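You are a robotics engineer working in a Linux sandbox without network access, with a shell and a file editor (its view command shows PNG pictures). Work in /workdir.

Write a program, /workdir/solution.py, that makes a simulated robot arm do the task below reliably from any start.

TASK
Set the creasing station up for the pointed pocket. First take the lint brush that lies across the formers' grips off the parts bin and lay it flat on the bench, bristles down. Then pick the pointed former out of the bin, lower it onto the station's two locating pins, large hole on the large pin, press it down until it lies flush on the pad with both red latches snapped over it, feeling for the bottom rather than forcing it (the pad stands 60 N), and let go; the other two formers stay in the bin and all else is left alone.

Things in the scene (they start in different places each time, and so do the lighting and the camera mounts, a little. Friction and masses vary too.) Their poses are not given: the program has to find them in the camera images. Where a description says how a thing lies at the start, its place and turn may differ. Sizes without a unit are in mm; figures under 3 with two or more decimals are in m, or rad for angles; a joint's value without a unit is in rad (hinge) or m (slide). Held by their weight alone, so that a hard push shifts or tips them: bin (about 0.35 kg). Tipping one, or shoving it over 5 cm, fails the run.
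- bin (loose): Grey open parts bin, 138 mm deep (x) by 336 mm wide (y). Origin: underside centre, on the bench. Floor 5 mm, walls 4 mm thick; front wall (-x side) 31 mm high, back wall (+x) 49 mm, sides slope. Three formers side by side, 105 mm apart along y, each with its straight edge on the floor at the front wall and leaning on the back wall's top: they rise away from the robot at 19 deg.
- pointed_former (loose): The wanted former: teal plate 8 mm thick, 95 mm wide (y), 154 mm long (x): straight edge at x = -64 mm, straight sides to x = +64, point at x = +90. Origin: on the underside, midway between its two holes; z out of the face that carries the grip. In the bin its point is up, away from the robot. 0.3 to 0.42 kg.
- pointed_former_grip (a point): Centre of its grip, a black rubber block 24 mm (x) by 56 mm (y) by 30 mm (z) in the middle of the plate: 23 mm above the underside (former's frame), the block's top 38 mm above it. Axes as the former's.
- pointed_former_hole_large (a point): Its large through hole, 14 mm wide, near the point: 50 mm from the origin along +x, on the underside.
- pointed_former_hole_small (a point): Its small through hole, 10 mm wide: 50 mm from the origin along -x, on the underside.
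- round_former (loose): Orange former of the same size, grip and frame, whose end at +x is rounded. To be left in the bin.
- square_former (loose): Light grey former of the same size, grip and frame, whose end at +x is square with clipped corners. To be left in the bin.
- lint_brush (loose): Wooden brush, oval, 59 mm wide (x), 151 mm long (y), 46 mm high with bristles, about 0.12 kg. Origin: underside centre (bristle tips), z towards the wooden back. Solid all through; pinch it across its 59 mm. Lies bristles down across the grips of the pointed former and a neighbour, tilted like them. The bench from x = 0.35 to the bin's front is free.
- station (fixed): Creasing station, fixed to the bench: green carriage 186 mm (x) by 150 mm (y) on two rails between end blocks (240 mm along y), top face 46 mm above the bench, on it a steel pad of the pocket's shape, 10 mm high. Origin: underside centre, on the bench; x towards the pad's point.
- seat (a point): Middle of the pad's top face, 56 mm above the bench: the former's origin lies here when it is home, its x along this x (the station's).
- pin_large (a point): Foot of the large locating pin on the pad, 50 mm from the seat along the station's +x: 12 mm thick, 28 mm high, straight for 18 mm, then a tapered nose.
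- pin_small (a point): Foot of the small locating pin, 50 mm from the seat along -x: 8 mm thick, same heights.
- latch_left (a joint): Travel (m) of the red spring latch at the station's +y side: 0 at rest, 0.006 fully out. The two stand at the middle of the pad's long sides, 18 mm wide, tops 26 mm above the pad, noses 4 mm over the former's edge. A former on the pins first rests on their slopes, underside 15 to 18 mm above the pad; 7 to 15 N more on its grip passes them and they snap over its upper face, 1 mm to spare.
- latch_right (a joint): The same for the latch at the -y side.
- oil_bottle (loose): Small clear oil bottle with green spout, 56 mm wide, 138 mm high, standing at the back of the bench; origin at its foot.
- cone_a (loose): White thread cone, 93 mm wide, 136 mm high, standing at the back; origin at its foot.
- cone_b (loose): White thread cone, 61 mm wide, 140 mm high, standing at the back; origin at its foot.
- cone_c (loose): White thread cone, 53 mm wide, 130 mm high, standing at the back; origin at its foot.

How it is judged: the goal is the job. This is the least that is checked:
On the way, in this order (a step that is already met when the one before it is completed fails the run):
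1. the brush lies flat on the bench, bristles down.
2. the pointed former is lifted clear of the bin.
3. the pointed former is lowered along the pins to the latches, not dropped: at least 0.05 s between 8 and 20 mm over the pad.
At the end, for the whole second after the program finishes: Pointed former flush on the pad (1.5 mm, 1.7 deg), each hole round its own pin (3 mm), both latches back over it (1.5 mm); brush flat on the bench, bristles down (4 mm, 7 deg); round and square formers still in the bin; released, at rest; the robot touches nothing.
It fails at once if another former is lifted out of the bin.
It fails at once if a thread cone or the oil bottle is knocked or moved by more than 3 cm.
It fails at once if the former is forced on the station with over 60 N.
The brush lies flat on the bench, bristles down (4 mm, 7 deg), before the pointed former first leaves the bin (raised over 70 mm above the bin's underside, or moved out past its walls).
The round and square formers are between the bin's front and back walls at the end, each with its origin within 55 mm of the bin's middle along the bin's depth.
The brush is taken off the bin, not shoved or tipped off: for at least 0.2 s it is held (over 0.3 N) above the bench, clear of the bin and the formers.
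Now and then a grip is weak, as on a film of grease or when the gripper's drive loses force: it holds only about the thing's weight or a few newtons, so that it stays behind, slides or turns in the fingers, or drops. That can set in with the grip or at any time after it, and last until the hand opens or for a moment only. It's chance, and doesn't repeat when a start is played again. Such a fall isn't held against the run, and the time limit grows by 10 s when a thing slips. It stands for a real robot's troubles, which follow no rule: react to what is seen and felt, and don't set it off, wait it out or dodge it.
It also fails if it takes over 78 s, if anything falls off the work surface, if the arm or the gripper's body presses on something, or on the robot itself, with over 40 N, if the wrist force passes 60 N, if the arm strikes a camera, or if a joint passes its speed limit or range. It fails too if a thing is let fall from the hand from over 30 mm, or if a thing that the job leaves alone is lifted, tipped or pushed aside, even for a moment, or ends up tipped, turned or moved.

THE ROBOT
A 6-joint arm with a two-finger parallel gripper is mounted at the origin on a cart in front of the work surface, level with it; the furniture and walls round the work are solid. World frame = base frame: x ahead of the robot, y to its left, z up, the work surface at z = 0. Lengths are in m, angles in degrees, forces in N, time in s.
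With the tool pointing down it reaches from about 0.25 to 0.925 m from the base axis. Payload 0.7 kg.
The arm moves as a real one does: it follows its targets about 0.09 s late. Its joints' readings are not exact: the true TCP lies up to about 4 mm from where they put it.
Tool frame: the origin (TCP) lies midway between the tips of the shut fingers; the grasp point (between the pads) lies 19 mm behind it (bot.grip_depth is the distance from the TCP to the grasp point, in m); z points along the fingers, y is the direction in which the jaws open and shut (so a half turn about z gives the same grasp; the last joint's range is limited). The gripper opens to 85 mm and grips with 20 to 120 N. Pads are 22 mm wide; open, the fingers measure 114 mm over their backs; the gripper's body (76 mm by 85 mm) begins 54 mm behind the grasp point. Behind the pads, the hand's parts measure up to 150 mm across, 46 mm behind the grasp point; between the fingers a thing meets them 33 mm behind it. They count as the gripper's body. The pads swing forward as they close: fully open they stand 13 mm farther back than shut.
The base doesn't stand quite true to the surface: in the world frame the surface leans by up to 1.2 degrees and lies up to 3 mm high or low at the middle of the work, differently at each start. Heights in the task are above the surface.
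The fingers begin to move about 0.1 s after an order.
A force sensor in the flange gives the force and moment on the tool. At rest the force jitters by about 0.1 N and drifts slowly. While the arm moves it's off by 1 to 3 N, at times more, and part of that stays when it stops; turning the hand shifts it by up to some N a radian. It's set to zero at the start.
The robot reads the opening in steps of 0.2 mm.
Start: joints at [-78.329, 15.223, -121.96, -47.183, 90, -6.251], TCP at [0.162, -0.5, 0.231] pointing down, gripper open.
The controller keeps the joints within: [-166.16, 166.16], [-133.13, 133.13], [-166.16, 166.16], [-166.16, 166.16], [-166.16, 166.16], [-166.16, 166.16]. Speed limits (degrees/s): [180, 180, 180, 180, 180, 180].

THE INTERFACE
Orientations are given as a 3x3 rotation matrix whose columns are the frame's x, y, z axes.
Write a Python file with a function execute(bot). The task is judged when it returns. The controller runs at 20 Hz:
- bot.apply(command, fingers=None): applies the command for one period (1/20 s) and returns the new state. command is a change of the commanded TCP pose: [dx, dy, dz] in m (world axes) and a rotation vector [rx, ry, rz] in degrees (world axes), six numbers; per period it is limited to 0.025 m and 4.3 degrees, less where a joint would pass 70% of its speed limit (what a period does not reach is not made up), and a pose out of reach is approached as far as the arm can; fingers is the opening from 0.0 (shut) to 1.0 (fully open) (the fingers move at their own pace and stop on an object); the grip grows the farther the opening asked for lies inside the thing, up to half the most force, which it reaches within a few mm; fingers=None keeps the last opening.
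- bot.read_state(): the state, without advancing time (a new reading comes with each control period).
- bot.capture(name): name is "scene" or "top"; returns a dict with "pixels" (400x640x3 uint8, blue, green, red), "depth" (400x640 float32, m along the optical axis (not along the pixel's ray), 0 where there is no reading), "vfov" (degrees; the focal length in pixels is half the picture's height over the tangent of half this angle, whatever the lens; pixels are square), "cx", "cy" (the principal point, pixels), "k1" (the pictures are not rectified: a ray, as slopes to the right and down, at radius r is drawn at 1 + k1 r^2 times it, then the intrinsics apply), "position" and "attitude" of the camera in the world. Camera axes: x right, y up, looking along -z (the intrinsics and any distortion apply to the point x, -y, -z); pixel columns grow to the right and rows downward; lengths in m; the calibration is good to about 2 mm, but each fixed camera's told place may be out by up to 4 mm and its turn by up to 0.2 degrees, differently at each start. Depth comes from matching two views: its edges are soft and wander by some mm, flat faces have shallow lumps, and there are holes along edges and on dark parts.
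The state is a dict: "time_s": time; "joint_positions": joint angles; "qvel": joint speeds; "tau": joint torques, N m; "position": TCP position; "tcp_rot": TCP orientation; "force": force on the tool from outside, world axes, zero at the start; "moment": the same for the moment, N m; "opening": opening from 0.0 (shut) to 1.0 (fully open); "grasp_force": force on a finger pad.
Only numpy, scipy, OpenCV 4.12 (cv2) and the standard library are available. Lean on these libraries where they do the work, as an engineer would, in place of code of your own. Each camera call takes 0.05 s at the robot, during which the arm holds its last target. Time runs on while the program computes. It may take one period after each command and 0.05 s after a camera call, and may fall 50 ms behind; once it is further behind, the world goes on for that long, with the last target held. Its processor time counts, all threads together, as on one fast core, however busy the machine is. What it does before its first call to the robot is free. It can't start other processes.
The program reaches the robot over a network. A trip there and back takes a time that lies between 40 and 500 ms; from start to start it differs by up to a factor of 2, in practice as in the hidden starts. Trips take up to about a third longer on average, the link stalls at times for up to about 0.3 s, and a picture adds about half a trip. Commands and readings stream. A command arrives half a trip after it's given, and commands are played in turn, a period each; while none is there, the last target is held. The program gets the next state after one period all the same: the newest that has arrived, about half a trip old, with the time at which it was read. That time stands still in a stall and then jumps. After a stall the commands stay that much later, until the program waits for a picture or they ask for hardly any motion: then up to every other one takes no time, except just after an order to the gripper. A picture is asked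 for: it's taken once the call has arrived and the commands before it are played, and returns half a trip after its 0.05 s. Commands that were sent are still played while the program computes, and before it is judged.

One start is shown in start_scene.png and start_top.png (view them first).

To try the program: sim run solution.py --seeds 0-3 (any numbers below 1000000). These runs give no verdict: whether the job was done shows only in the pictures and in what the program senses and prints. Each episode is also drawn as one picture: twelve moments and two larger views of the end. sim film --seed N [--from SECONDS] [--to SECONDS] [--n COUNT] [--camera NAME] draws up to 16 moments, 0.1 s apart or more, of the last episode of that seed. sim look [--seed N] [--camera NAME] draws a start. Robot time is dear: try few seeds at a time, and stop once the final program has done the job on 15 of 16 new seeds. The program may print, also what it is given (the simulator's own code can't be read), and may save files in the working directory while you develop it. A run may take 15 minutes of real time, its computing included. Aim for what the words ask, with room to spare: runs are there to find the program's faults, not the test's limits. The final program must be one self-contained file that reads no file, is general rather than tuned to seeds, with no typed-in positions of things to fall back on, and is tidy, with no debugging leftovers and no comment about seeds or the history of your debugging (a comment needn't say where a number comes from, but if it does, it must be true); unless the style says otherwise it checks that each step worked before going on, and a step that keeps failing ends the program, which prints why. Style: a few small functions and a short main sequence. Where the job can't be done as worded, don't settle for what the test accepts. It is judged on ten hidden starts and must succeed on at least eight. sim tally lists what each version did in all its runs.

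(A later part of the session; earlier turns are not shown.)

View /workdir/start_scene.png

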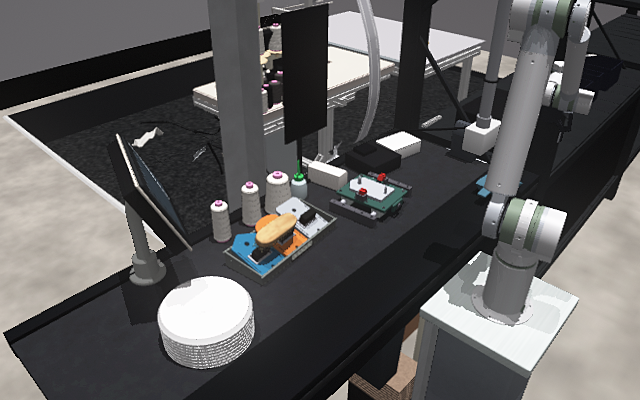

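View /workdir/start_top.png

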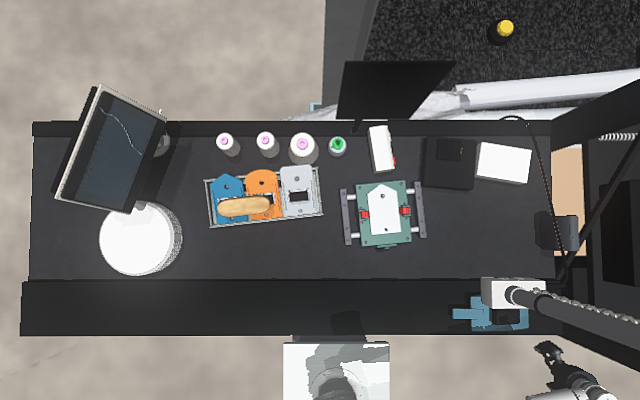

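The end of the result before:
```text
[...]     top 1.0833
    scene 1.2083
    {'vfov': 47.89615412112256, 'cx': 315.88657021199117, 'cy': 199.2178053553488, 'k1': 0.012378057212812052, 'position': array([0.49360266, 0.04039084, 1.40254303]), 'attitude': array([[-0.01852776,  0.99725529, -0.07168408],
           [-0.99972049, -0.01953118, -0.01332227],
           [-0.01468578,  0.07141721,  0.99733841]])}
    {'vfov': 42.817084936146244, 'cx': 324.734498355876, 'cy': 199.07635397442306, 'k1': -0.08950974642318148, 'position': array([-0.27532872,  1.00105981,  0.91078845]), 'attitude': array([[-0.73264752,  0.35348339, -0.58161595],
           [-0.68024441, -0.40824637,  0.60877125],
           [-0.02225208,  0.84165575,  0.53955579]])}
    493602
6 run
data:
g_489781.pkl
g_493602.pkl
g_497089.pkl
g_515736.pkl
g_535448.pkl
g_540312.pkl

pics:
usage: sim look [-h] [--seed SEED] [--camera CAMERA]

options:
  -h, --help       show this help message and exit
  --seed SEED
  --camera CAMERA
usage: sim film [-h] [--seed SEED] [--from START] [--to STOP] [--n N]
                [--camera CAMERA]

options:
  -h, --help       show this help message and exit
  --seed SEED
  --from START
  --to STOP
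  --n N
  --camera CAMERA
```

```bash
cd /workdir; cat > v.py <<'E'
import numpy as np, pickle, glob, cv2
fs=sorted(glob.glob('data/g_*.pkl'))
def cloud(c):
    h,w=c['depth'].shape; f=h/2/np.tan(np.radians(c['vfov']/2))
    u,v=np.meshgrid(np.arange(w),np.arange(h))
    d=np.stack([(u-c['cx'])/f,(v-c['cy'])/f],-1); r=d.copy()
    for _ in range(8): r=d/(1+c['k1']*(r**2).sum(-1,keepdims=True))
    z=c['depth']; P=np.stack([r[...,0]*z,-r[...,1]*z,-z],-1)
    return P@c['attitude'].T+c['position']
if __name__=='__main__':
  rows=[]
  for f in fs:
    o=pickle.load(open(f,'rb')); c=o['top'][0]
    im=np.mean([k['pixels'] for k in o['top']],0).astype(np.uint8)[120:270,180:460]
    z=cloud(c)[...,2][120:270,180:460]
    zi=cv2.applyColorMap(np.clip((z+.01)/.13*255,0,255).astype(np.uint8),cv2.COLORMAP_TURBO); zi[c['depth'][120:270,180:460]==0]=0
    rows.append(cv2.resize(np.hstack([im,zi]),None,fx=3.4,fy=3.4,interpolation=cv2.INTER_NEAREST))
    D=np.array([k['depth'] for k in o['top']])[:,120:270,180:460]; ok=(D>0).all(0)
    print(f,np.median(D.std(0)[ok]), np.array([k['pixels'] for k in o['top']]).std(0).mean())
  cv2.imwrite('a.png',np.vstack(rows[:3]));cv2.imwrite('b.png',np.vstack(rows[3:]))
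E
python3 v.py
```

View /workdir/a.png

View /workdir/b.png

```text
data/g_489781.pkl 0.0026219469 0.5696151556988246
data/g_493602.pkl 0.0026693111 0.5850032735347511
data/g_497089.pkl 0.002644511 0.5799029015724381
data/g_515736.pkl 0.0025923115 0.554329156160647
data/g_535448.pkl 0.0026213315 0.596369932102955
data/g_540312.pkl 0.0025076303 0.5688616918644326
```

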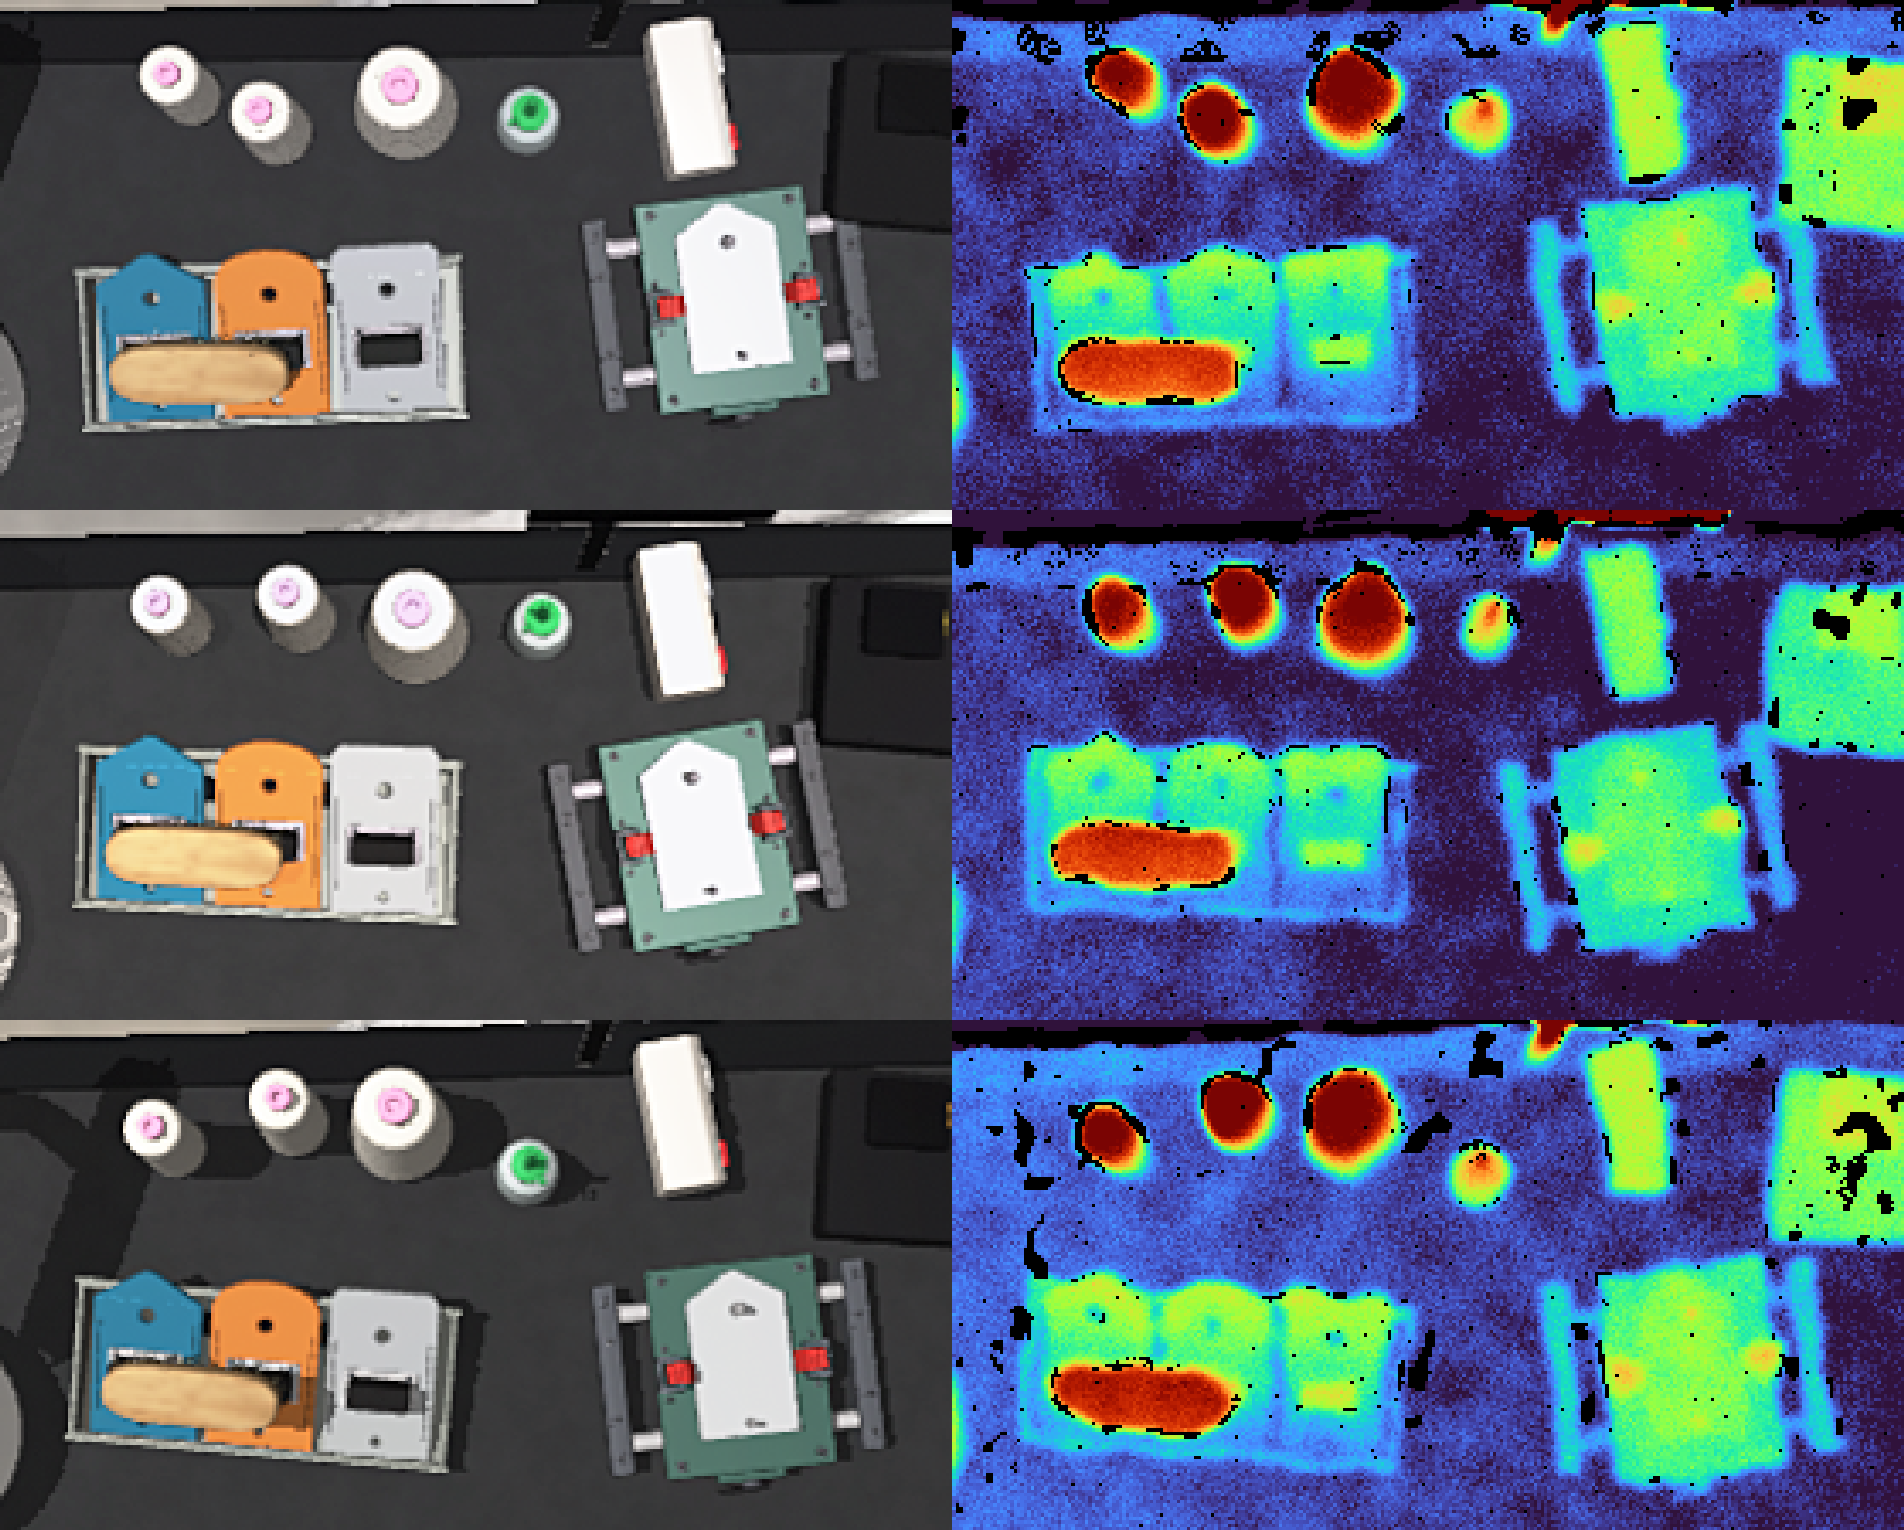

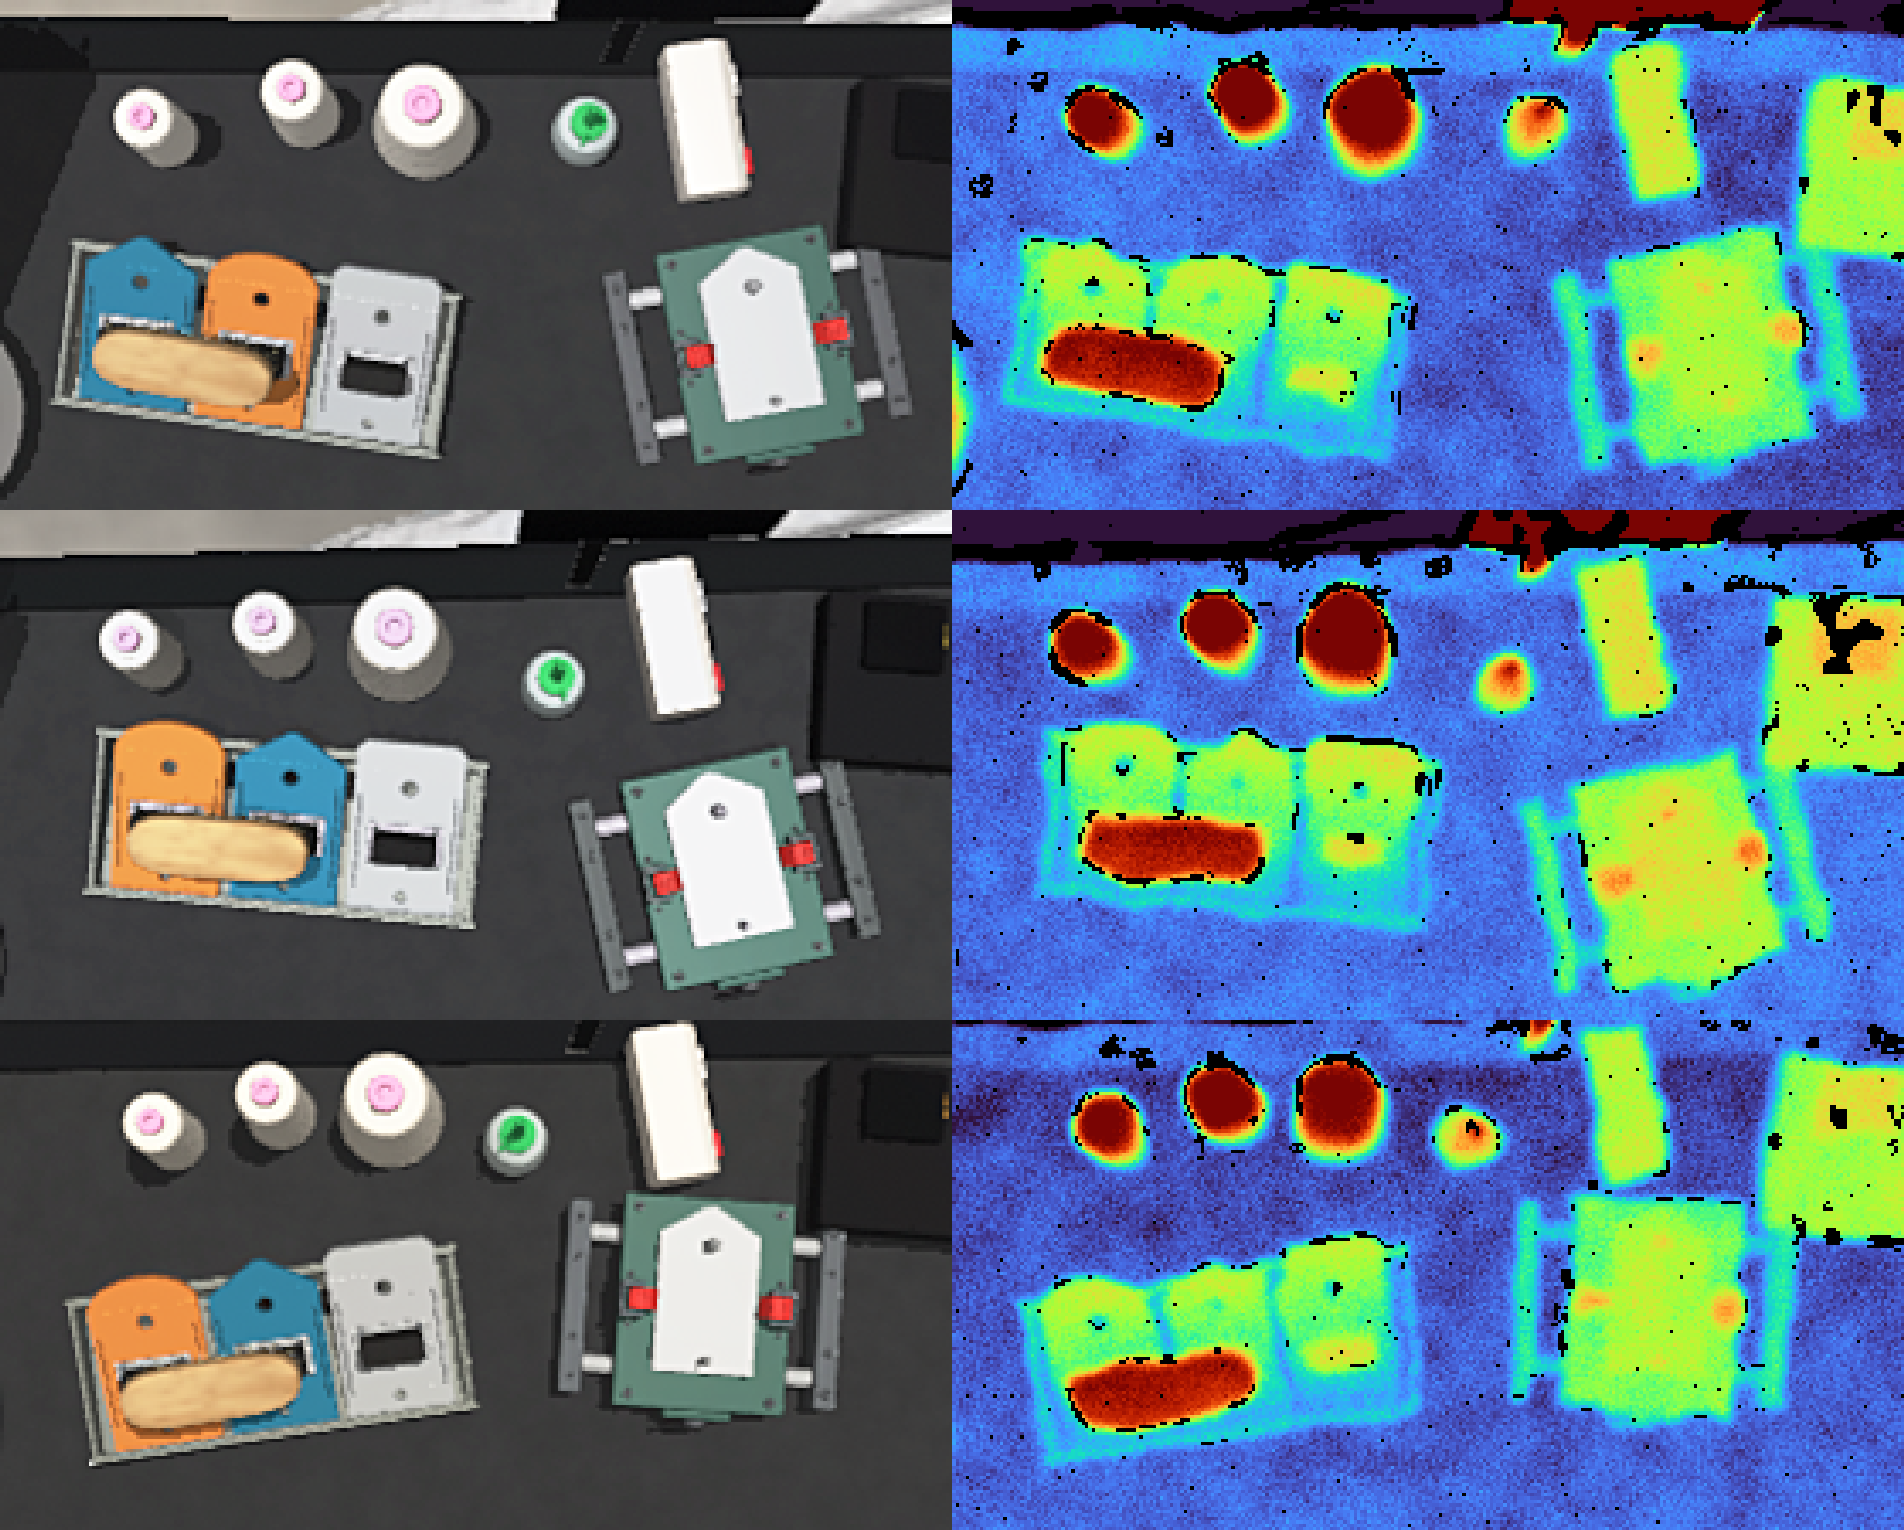

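```bash
cd /workdir; cat > v2.py <<'E'
from v import *
rows=[]
for f in fs:
    o=pickle.load(open(f,'rb'))
    im=np.mean([k['pixels'] for k in o['scene']],0).astype(np.uint8)[150:300,200:440]
    rows.append(cv2.resize(im,None,fx=4,fy=4,interpolation=cv2.INTER_CUBIC))
    for n in o:
        c=dict(o[n][0]); D=np.array([k['depth'] for k in o[n]]); c['depth']=np.where((D>0).all(0),D.mean(0),0)
        P=cloud(c)[c['depth']>0]
        P=P[(P[:,0]>.36)&(P[:,0]<.75)&(abs(P[:,1])<.45)&(abs(P[:,2])<.03)]
        m=np.ones(len(P),bool); A=np.c_[P[:,0]-.55,P[:,1],np.ones(len(P))]
        for _ in range(8):
            p=np.linalg.lstsq(A[m],P[m,2])[0]; r=P[:,2]-A@p; m=abs(r)<2*r[m].std()+.001
        print(f,n,np.degrees(p[:2]).round(2),(p[2]*1e3).round(1),(r[m].std()*1e3).round(1),m.sum())
cv2.imwrite('a.png',np.vstack([np.hstack(rows[i:i+2]) for i in (0,2,4)]))
o=pickle.load(open(fs[0],'rb'))
c=o['top'][0]
im=c['pixels']; P=cloud(c)
zi=cv2.applyColorMap(np.clip((P[...,2]+.05)/.5*255,0,255).astype(np.uint8),cv2.COLORMAP_TURBO)
cv2.imwrite('b.png',cv2.resize(np.vstack([im,zi]),None,fx=2,fy=2))
for uv in [(230,230),(320,230),(320,275),(320,285),(320,320),(140,240),(180,240),(400,90),(400,115),(500,295),(380,150),(520,300),(470,315)]: print(uv,P[uv[1],uv[0]].round(3))
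E
python3 v2.py
```

View /workdir/a.png

View /workdir/b.png

```text
data/g_489781.pkl top [1.11 0.19] -6.7 2.4 19840
data/g_489781.pkl scene [1.17 0.34] -0.9 2.6 10282
data/g_493602.pkl top [-0.15  1.04] -9.2 2.4 19742
data/g_493602.pkl scene [-0.22  1.09] -0.1 2.7 9826
data/g_497089.pkl top [0.17 0.9 ] -2.0 2.2 18502
data/g_497089.pkl scene [0.23 1.12] -2.4 2.7 9380
data/g_515736.pkl top [0.03 0.62] 4.0 2.2 20569
data/g_515736.pkl scene [0.22 0.89] -0.1 2.4 10049
data/g_535448.pkl top [-0.68 -0.26] 7.7 2.1 20741
data/g_535448.pkl scene [-0.78 -0.04] 4.8 2.5 10455
data/g_540312.pkl top [-0.96  0.04] 2.9 2.1 20194
data/g_540312.pkl scene [-1.07  0.16] -0.4 2.8 10225
(230, 230) [0.492 0.31  0.1  ]
(320, 230) [ 0.488  0.052 -0.007]
(320, 275) [ 0.35   0.054 -0.006]
(320, 285) [0.323 0.054 0.02 ]
(320, 320) [0.218 0.055 0.015]
(140, 240) [0.466 0.576 0.081]
(180, 240) [0.464 0.465 0.062]
(400, 90) [ 0.782 -0.122  0.456]
(400, 115) [ 0.782 -0.159  0.246]
(500, 295) [ 0.32  -0.4    0.239]
(380, 150) [ 0.725 -0.131  0.06 ]
(520, 300) [ 0.318 -0.419  0.308]
(470, 315) [ 0.235 -0.384  0.049]
```

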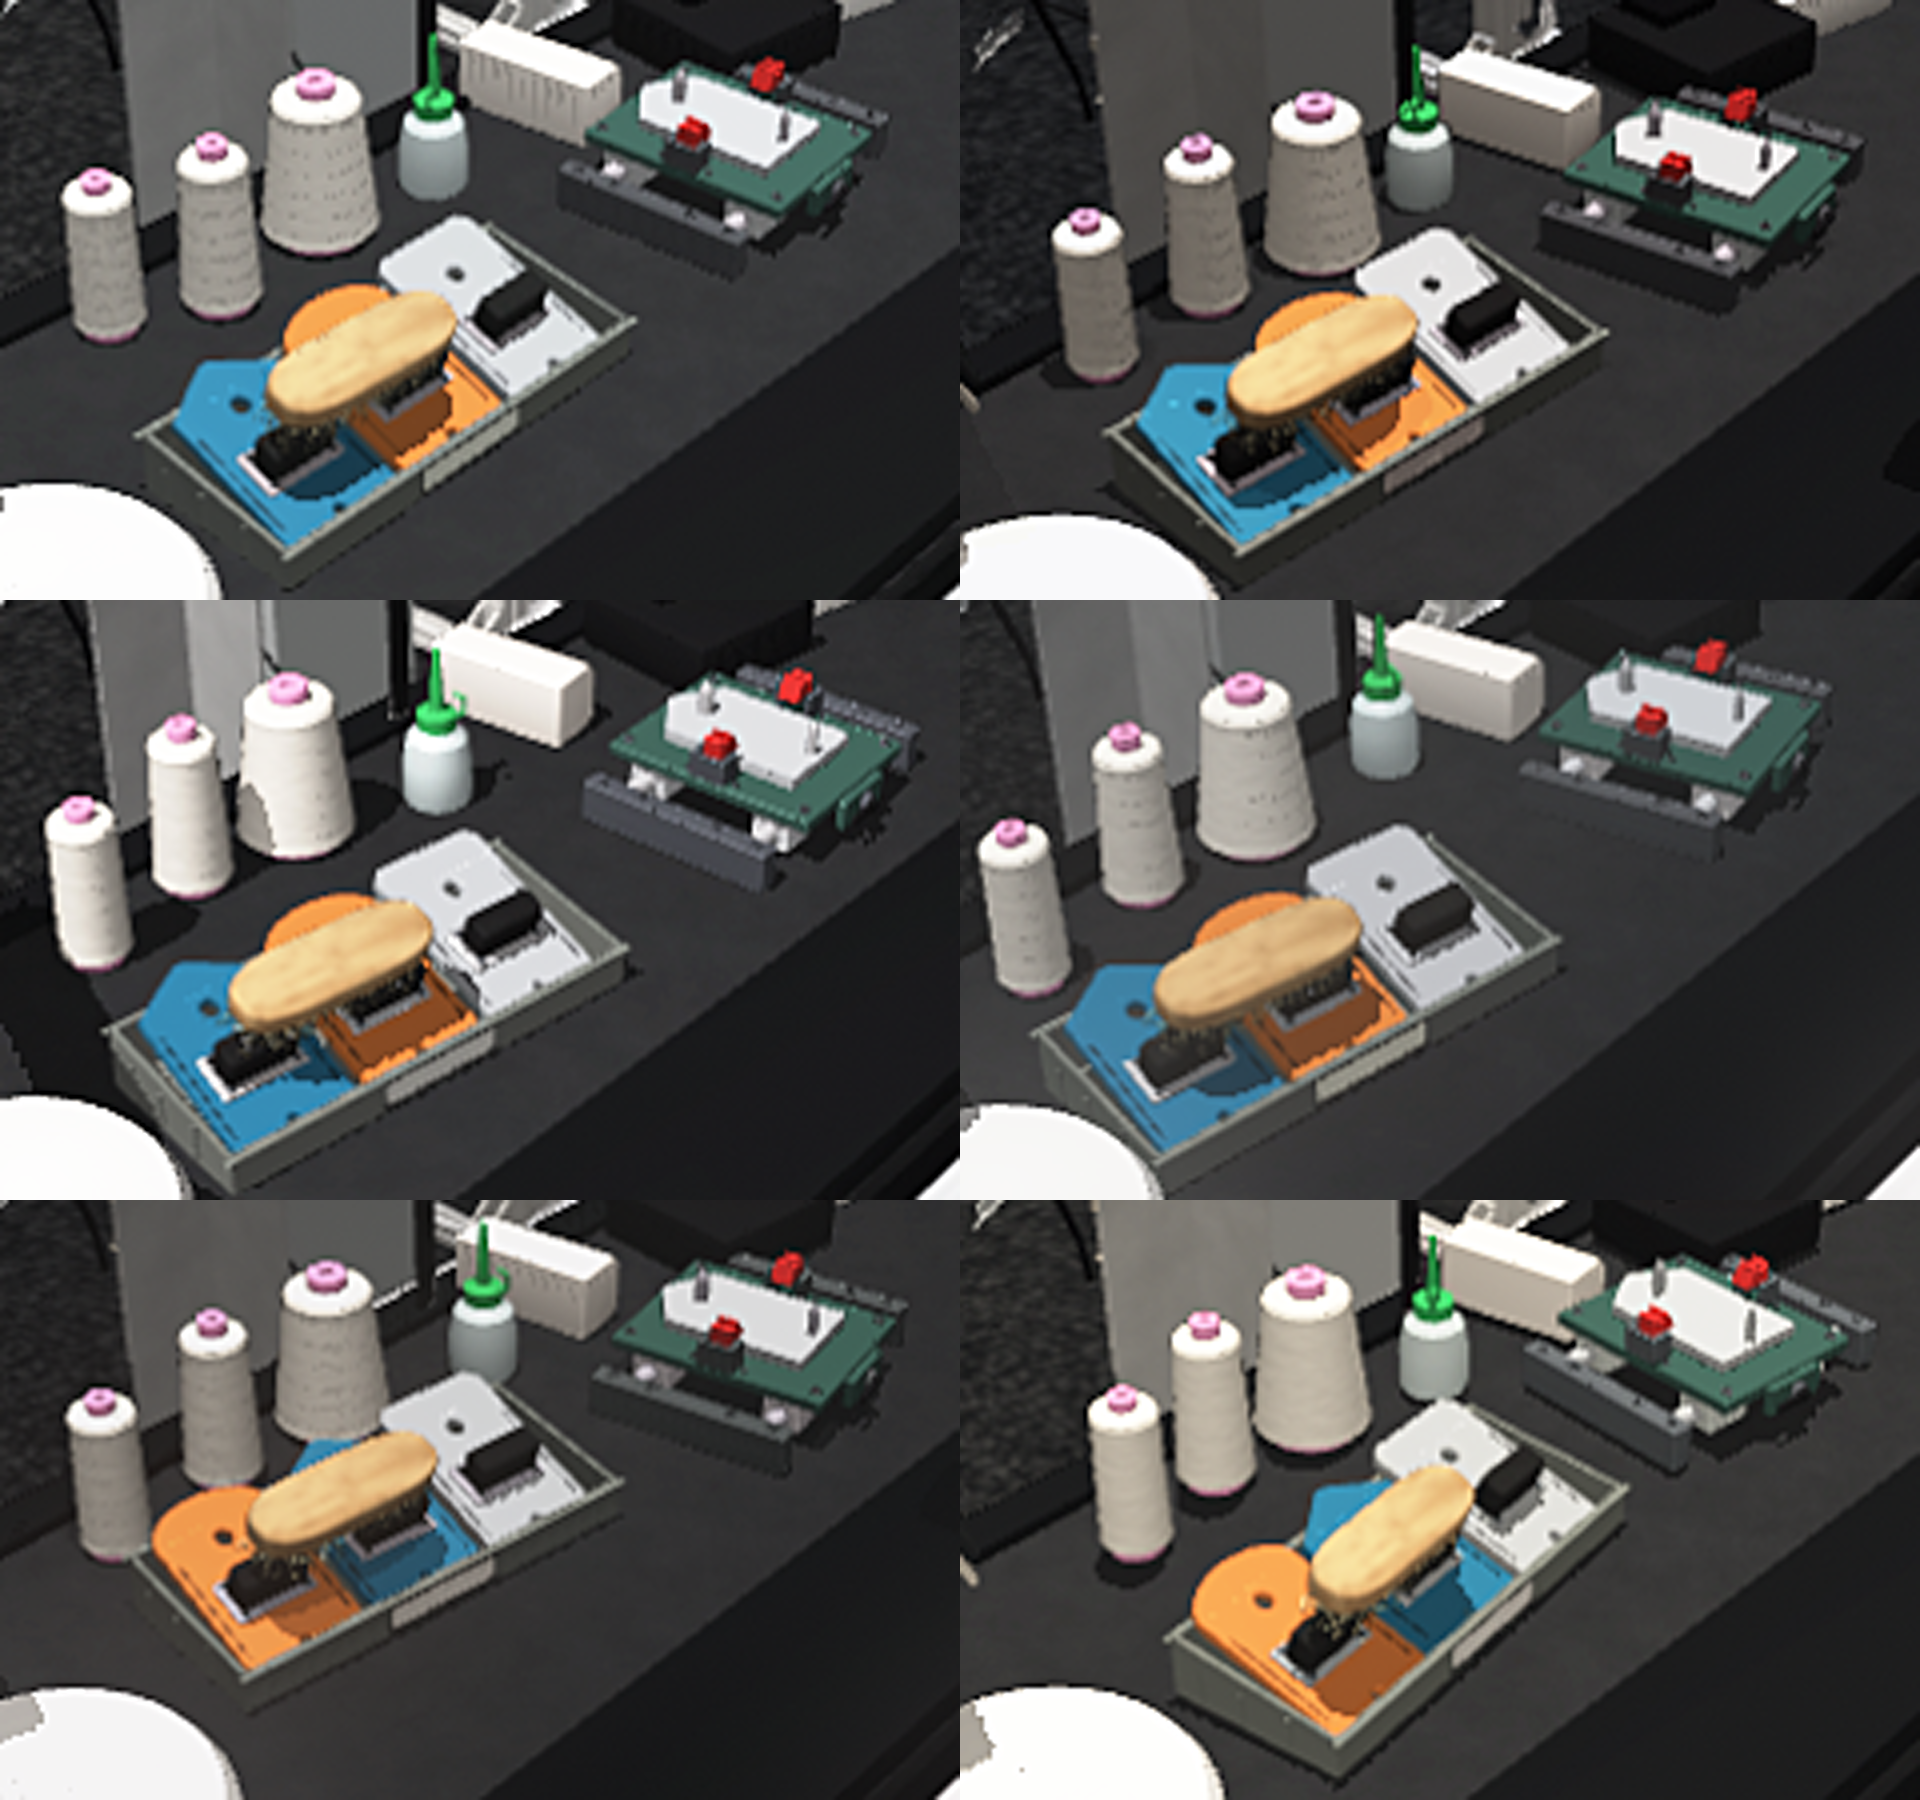

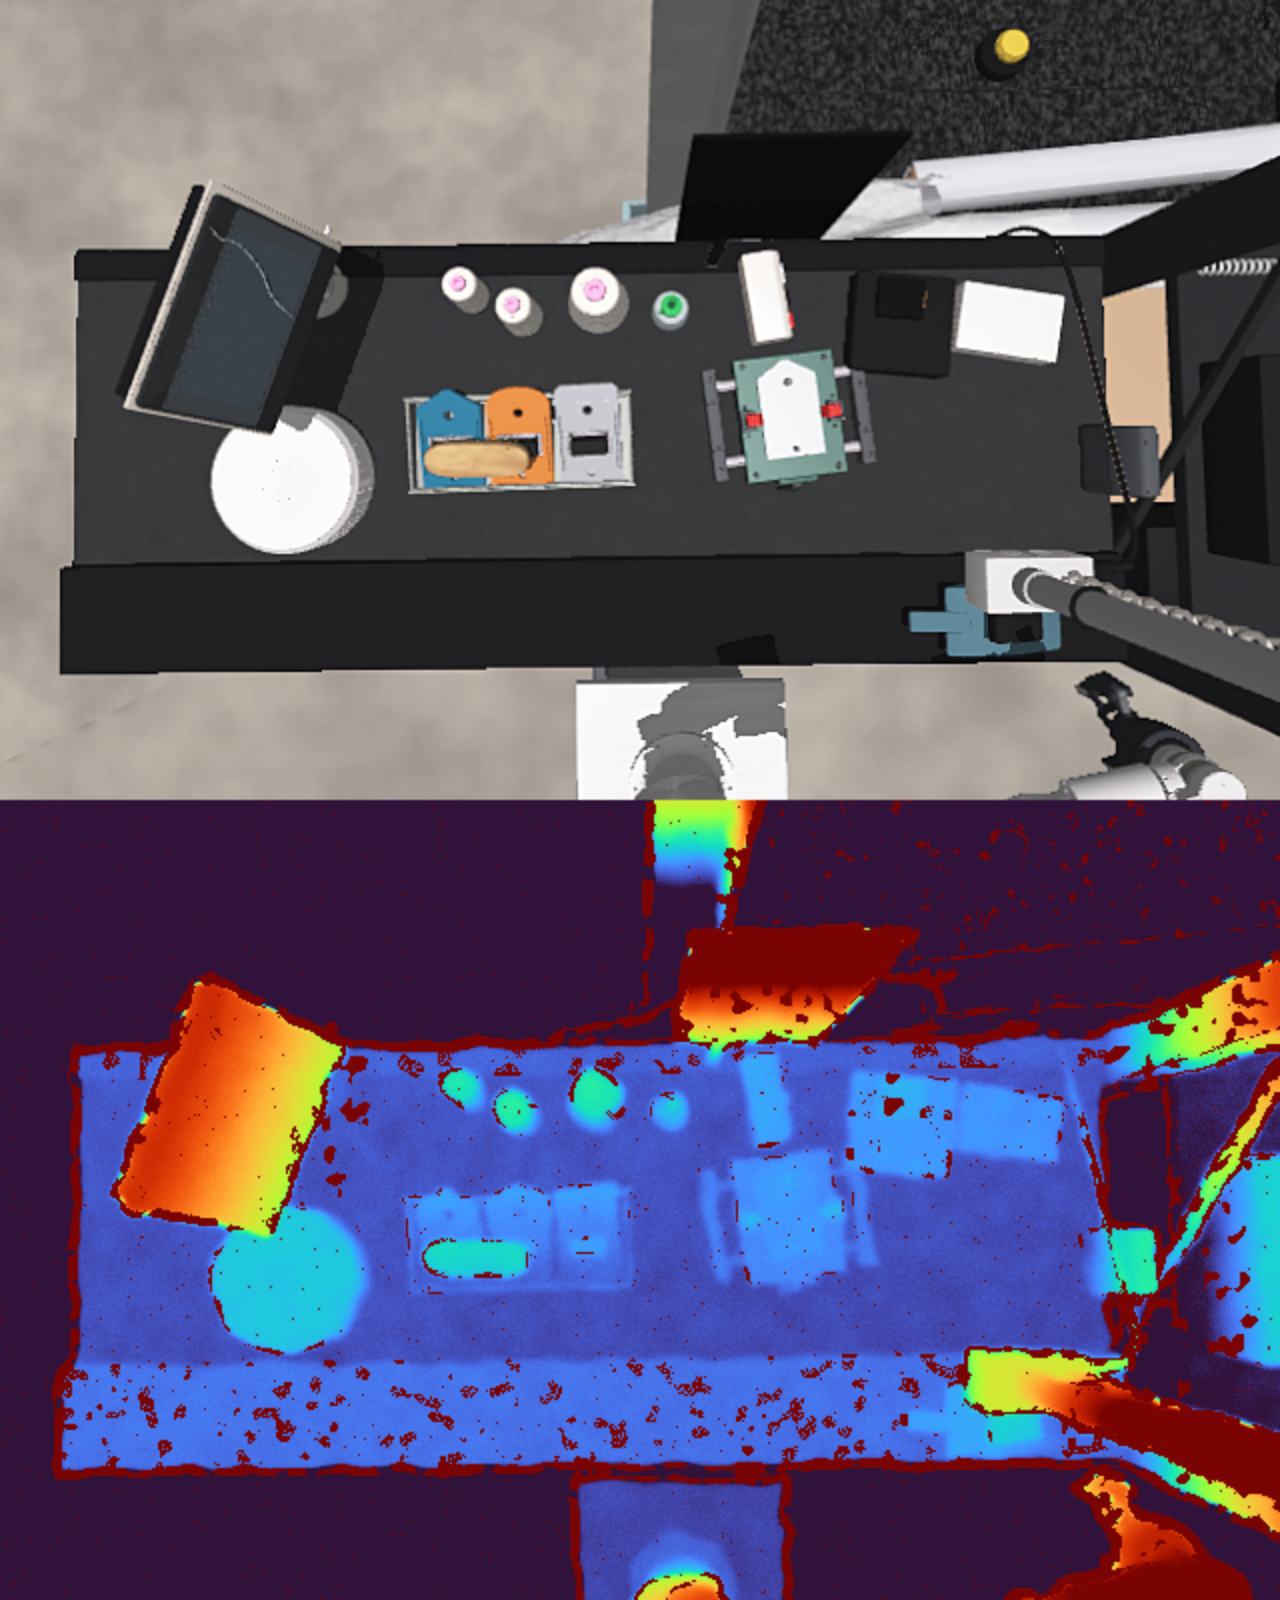

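```bash
cd /workdir; cat > v3.py <<'E'
from v import *
np.set_printoptions(linewidth=200,suppress=True)
for f in fs:
    o=pickle.load(open(f,'rb'))
    P=np.vstack([cloud(o[n][0])[o[n][0]['depth']>0] for n in o])
    m=(P[:,0]>.24)&(P[:,0]<.5)&(P[:,1]<-.2)&(P[:,1]>-.5)&(P[:,2]>.12)&(P[:,2]<.3)
    print('pendant',np.percentile(P[m],[1,99],axis=0).round(3).tolist())
    m=(P[:,0]>.24)&(P[:,0]<.5)&(P[:,1]<-.2)&(P[:,1]>-.5)&(P[:,2]>.3)&(P[:,2]<.9)
    print('pole',np.percentile(P[m],[3,97],axis=0).round(3).tolist())
    c=o['top'][0]; Q=cloud(c); hsv=cv2.cvtColor(c['pixels'],cv2.COLOR_BGR2HSV)
    m=(Q[...,0]>.35)&(Q[...,0]<.7)&(abs(Q[...,1]-.2)<.2)&(Q[...,2]>.095)&(Q[...,2]<.135)&(hsv[...,1]>50)&(hsv[...,0]<30)
    print('wood',np.percentile(hsv[m],[2,50,98],axis=0).tolist(),Q[m].mean(0).round(3))
    for nm,lo,hi,s in(('teal',90,110,100),('orange',5,20,150),('green',65,88,40)):
        m=(Q[...,0]>.35)&(Q[...,0]<.68)&(abs(Q[...,1])<.4)&(Q[...,2]<.08)&(hsv[...,1]>s)&(hsv[...,0]<hi)&(hsv[...,0]>lo)
        print(nm,np.percentile(hsv[m],[5,50,95],axis=0).tolist(),Q[m].mean(0).round(3))
o=pickle.load(open(fs[2],'rb'));c=o['top'][0]['pixels']
print(c[232,365:425].T); print(c[215,200:250].T)
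cv2.imwrite('a.png',np.hstack([cv2.resize(c[185:265,350:445],None,fx=10,fy=10,interpolation=0),cv2.resize(c[185:265,195:290],None,fx=10,fy=10,interpolation=0)]))
E
python3 v3.py
```

View /workdir/a.png

```text
pendant [[0.288, -0.492, 0.141], [0.363, -0.372, 0.297]]
pole [[0.306, -0.472, 0.317], [0.341, -0.409, 0.688]]
wood [[15.0, 95.0, 137.0], [17.0, 104.0, 226.0], [19.0, 118.0, 241.0]] [0.499 0.29  0.102]
teal [[99.0, 138.0, 121.5], [99.0, 171.0, 171.0], [100.0, 195.0, 178.0]] [0.539 0.34  0.036]
orange [[12.0, 169.0, 166.8], [14.0, 174.0, 237.0], [14.0, 188.0, 244.0]] [0.539 0.228 0.034]
green [[82.0, 47.400000000000006, 94.0], [83.0, 54.0, 159.0], [85.0, 67.0, 175.0]] [ 0.543 -0.173  0.036]
pendant [[0.285, -0.495, 0.143], [0.366, -0.376, 0.296]]
pole [[0.315, -0.465, 0.317], [0.347, -0.413, 0.697]]
wood [[15.0, 88.0, 171.3], [20.0, 101.0, 246.0], [23.0, 124.0, 255.0]] [0.531 0.292 0.103]
teal [[98.0, 132.0, 131.0], [99.0, 172.0, 188.0], [99.0, 193.0, 197.0]] [0.575 0.341 0.039]
orange [[13.0, 168.0, 203.7], [16.0, 171.0, 246.0], [16.0, 188.0, 254.0]] [0.566 0.229 0.034]
green [[78.0, 52.0, 97.0], [79.0, 57.0, 172.0], [80.0, 70.0, 184.0]] [ 0.53 -0.15  0.03]
pendant [[0.284, -0.496, 0.145], [0.369, -0.363, 0.299]]
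pole [[0.309, -0.471, 0.316], [0.35, -0.403, 0.696]]
wood [[15.0, 98.14, 165.4], [17.0, 108.0, 226.0], [19.0, 126.0, 242.86]] [0.498 0.293 0.108]
teal [[98.0, 144.0, 106.7], [99.0, 172.0, 167.0], [100.0, 190.0, 174.0]] [0.552 0.346 0.046]
orange [[12.0, 174.0, 122.0], [13.0, 178.0, 237.0], [14.0, 190.0, 247.0]] [0.537 0.235 0.043]
green [[80.0, 60.95, 80.0], [81.0, 76.0, 117.0], [82.0, 89.0, 124.0]] [ 0.503 -0.179  0.038]
pendant [[0.278, -0.494, 0.141], [0.367, -0.377, 0.296]]
pole [[0.306, -0.467, 0.316], [0.35, -0.412, 0.667]]
wood [[16.0, 95.0, 112.34], [18.0, 104.0, 228.0], [20.0, 121.0, 241.0]] [0.519 0.307 0.113]
teal [[99.0, 135.05, 117.10000000000001], [99.0, 169.0, 173.0], [100.0, 187.0, 180.0]] [0.572 0.355 0.05 ]
orange [[12.0, 170.0, 135.0], [14.0, 174.0, 240.0], [14.0, 185.0, 248.0]] [0.553 0.248 0.046]
green [[81.0, 56.2, 90.2], [81.0, 70.0, 129.0], [82.79999999999995, 80.0, 140.0]] [ 0.529 -0.183  0.043]
pendant [[0.253, -0.494, 0.124], [0.373, -0.371, 0.297]]
pole [[0.319, -0.46, 0.315], [0.352, -0.402, 0.693]]
wood [[16.0, 89.0, 162.96], [19.0, 101.0, 240.0], [22.0, 124.67999999999995, 249.0]] [0.556 0.255 0.111]
teal [[99.0, 142.0, 119.0], [99.0, 172.0, 190.0], [100.0, 190.0, 198.0]] [0.588 0.201 0.044]
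orange [[13.0, 164.0, 183.7], [16.0, 171.0, 243.0], [16.0, 184.29999999999995, 251.0]] [0.61  0.312 0.047]
green [[80.0, 55.0, 88.0], [81.0, 69.0, 147.0], [83.0, 82.0, 160.0]] [ 0.518 -0.172  0.05 ]
pendant [[0.266, -0.494, 0.136], [0.381, -0.364, 0.297]]
pole [[0.322, -0.459, 0.316], [0.356, -0.403, 0.696]]
wood [[16.0, 102.0, 150.34], [17.5, 111.0, 228.0], [19.0, 127.0, 242.0]] [0.493 0.267 0.111]
teal [[98.0, 139.0, 114.0], [98.0, 170.0, 163.0], [98.0, 189.0, 168.0]] [0.536 0.219 0.043]
orange [[12.0, 167.25, 169.0], [13.0, 179.0, 239.0], [14.0, 189.0, 249.0]] [0.531 0.332 0.046]
green [[77.0, 54.0, 83.0], [78.0, 68.0, 134.0], [80.0, 80.0, 141.0]] [ 0.546 -0.151  0.045]
[[ 27  33  34  30  53  61  58  55  63 100 102  84  83 103 111 110 110 108 102 123 210 232 227 226 226 226 226 226 226 226 226 226 226 225 225 225 225 226 225 225 226 225 225 225 225 225 226 230 226
  142  72 106 106 104 104 105 106 114  85  32]
 [ 26  32  32  30  51  60  57  54  68 112 113  89  90 113 121 120 120 118 113 129 211 232 227 226 226 226 226 225 226 226 225 226 226 225 225 225 225 225 225 225 225 224 225 225 224 224 225 229 225
  143  83 117 116 115 114 115 116 124  93  33]
 [ 26  33  34  30  51  60  57  56  52  77  80  69  66  81  87  86  85  82  74 109 209 232 227 225 226 225 225 225 225 225 224 225 225 224 225 225 225 225 224 224 225 224 225 225 224 224 224 228 223
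  141  51  81  82  81  80  80  81  86  64  29]]
[[ 23  62 175 108  30  32  62 164 120 151 171 162 162 157 159 159 153 161 164 165 166 168 166 168 168 168 168 168 166 166 168 167 167 167 168 173 120 155 126  77  81  75  73  62  67  73  72  72  72
   71]
 [ 22  63 185 114  32  35  72 133  97 122 136 129 131 125 125 125 119 125 128 130 131 133 132 134 134 135 134 134 133 133 134 133 134 134 136 139  97 124 101  78  83 105 145 125 136 150 147 147 147
  146]
 [ 23  63 183 113  32  38  81  68  42  51  52  48  58  51  43  40  34  36  38  42  45  47  46  50  50  51  52  52  51  52  53  53  53  53  55  55  45  51  39  74  75 142 242 214 228 241 238 237 238
  237]]
```

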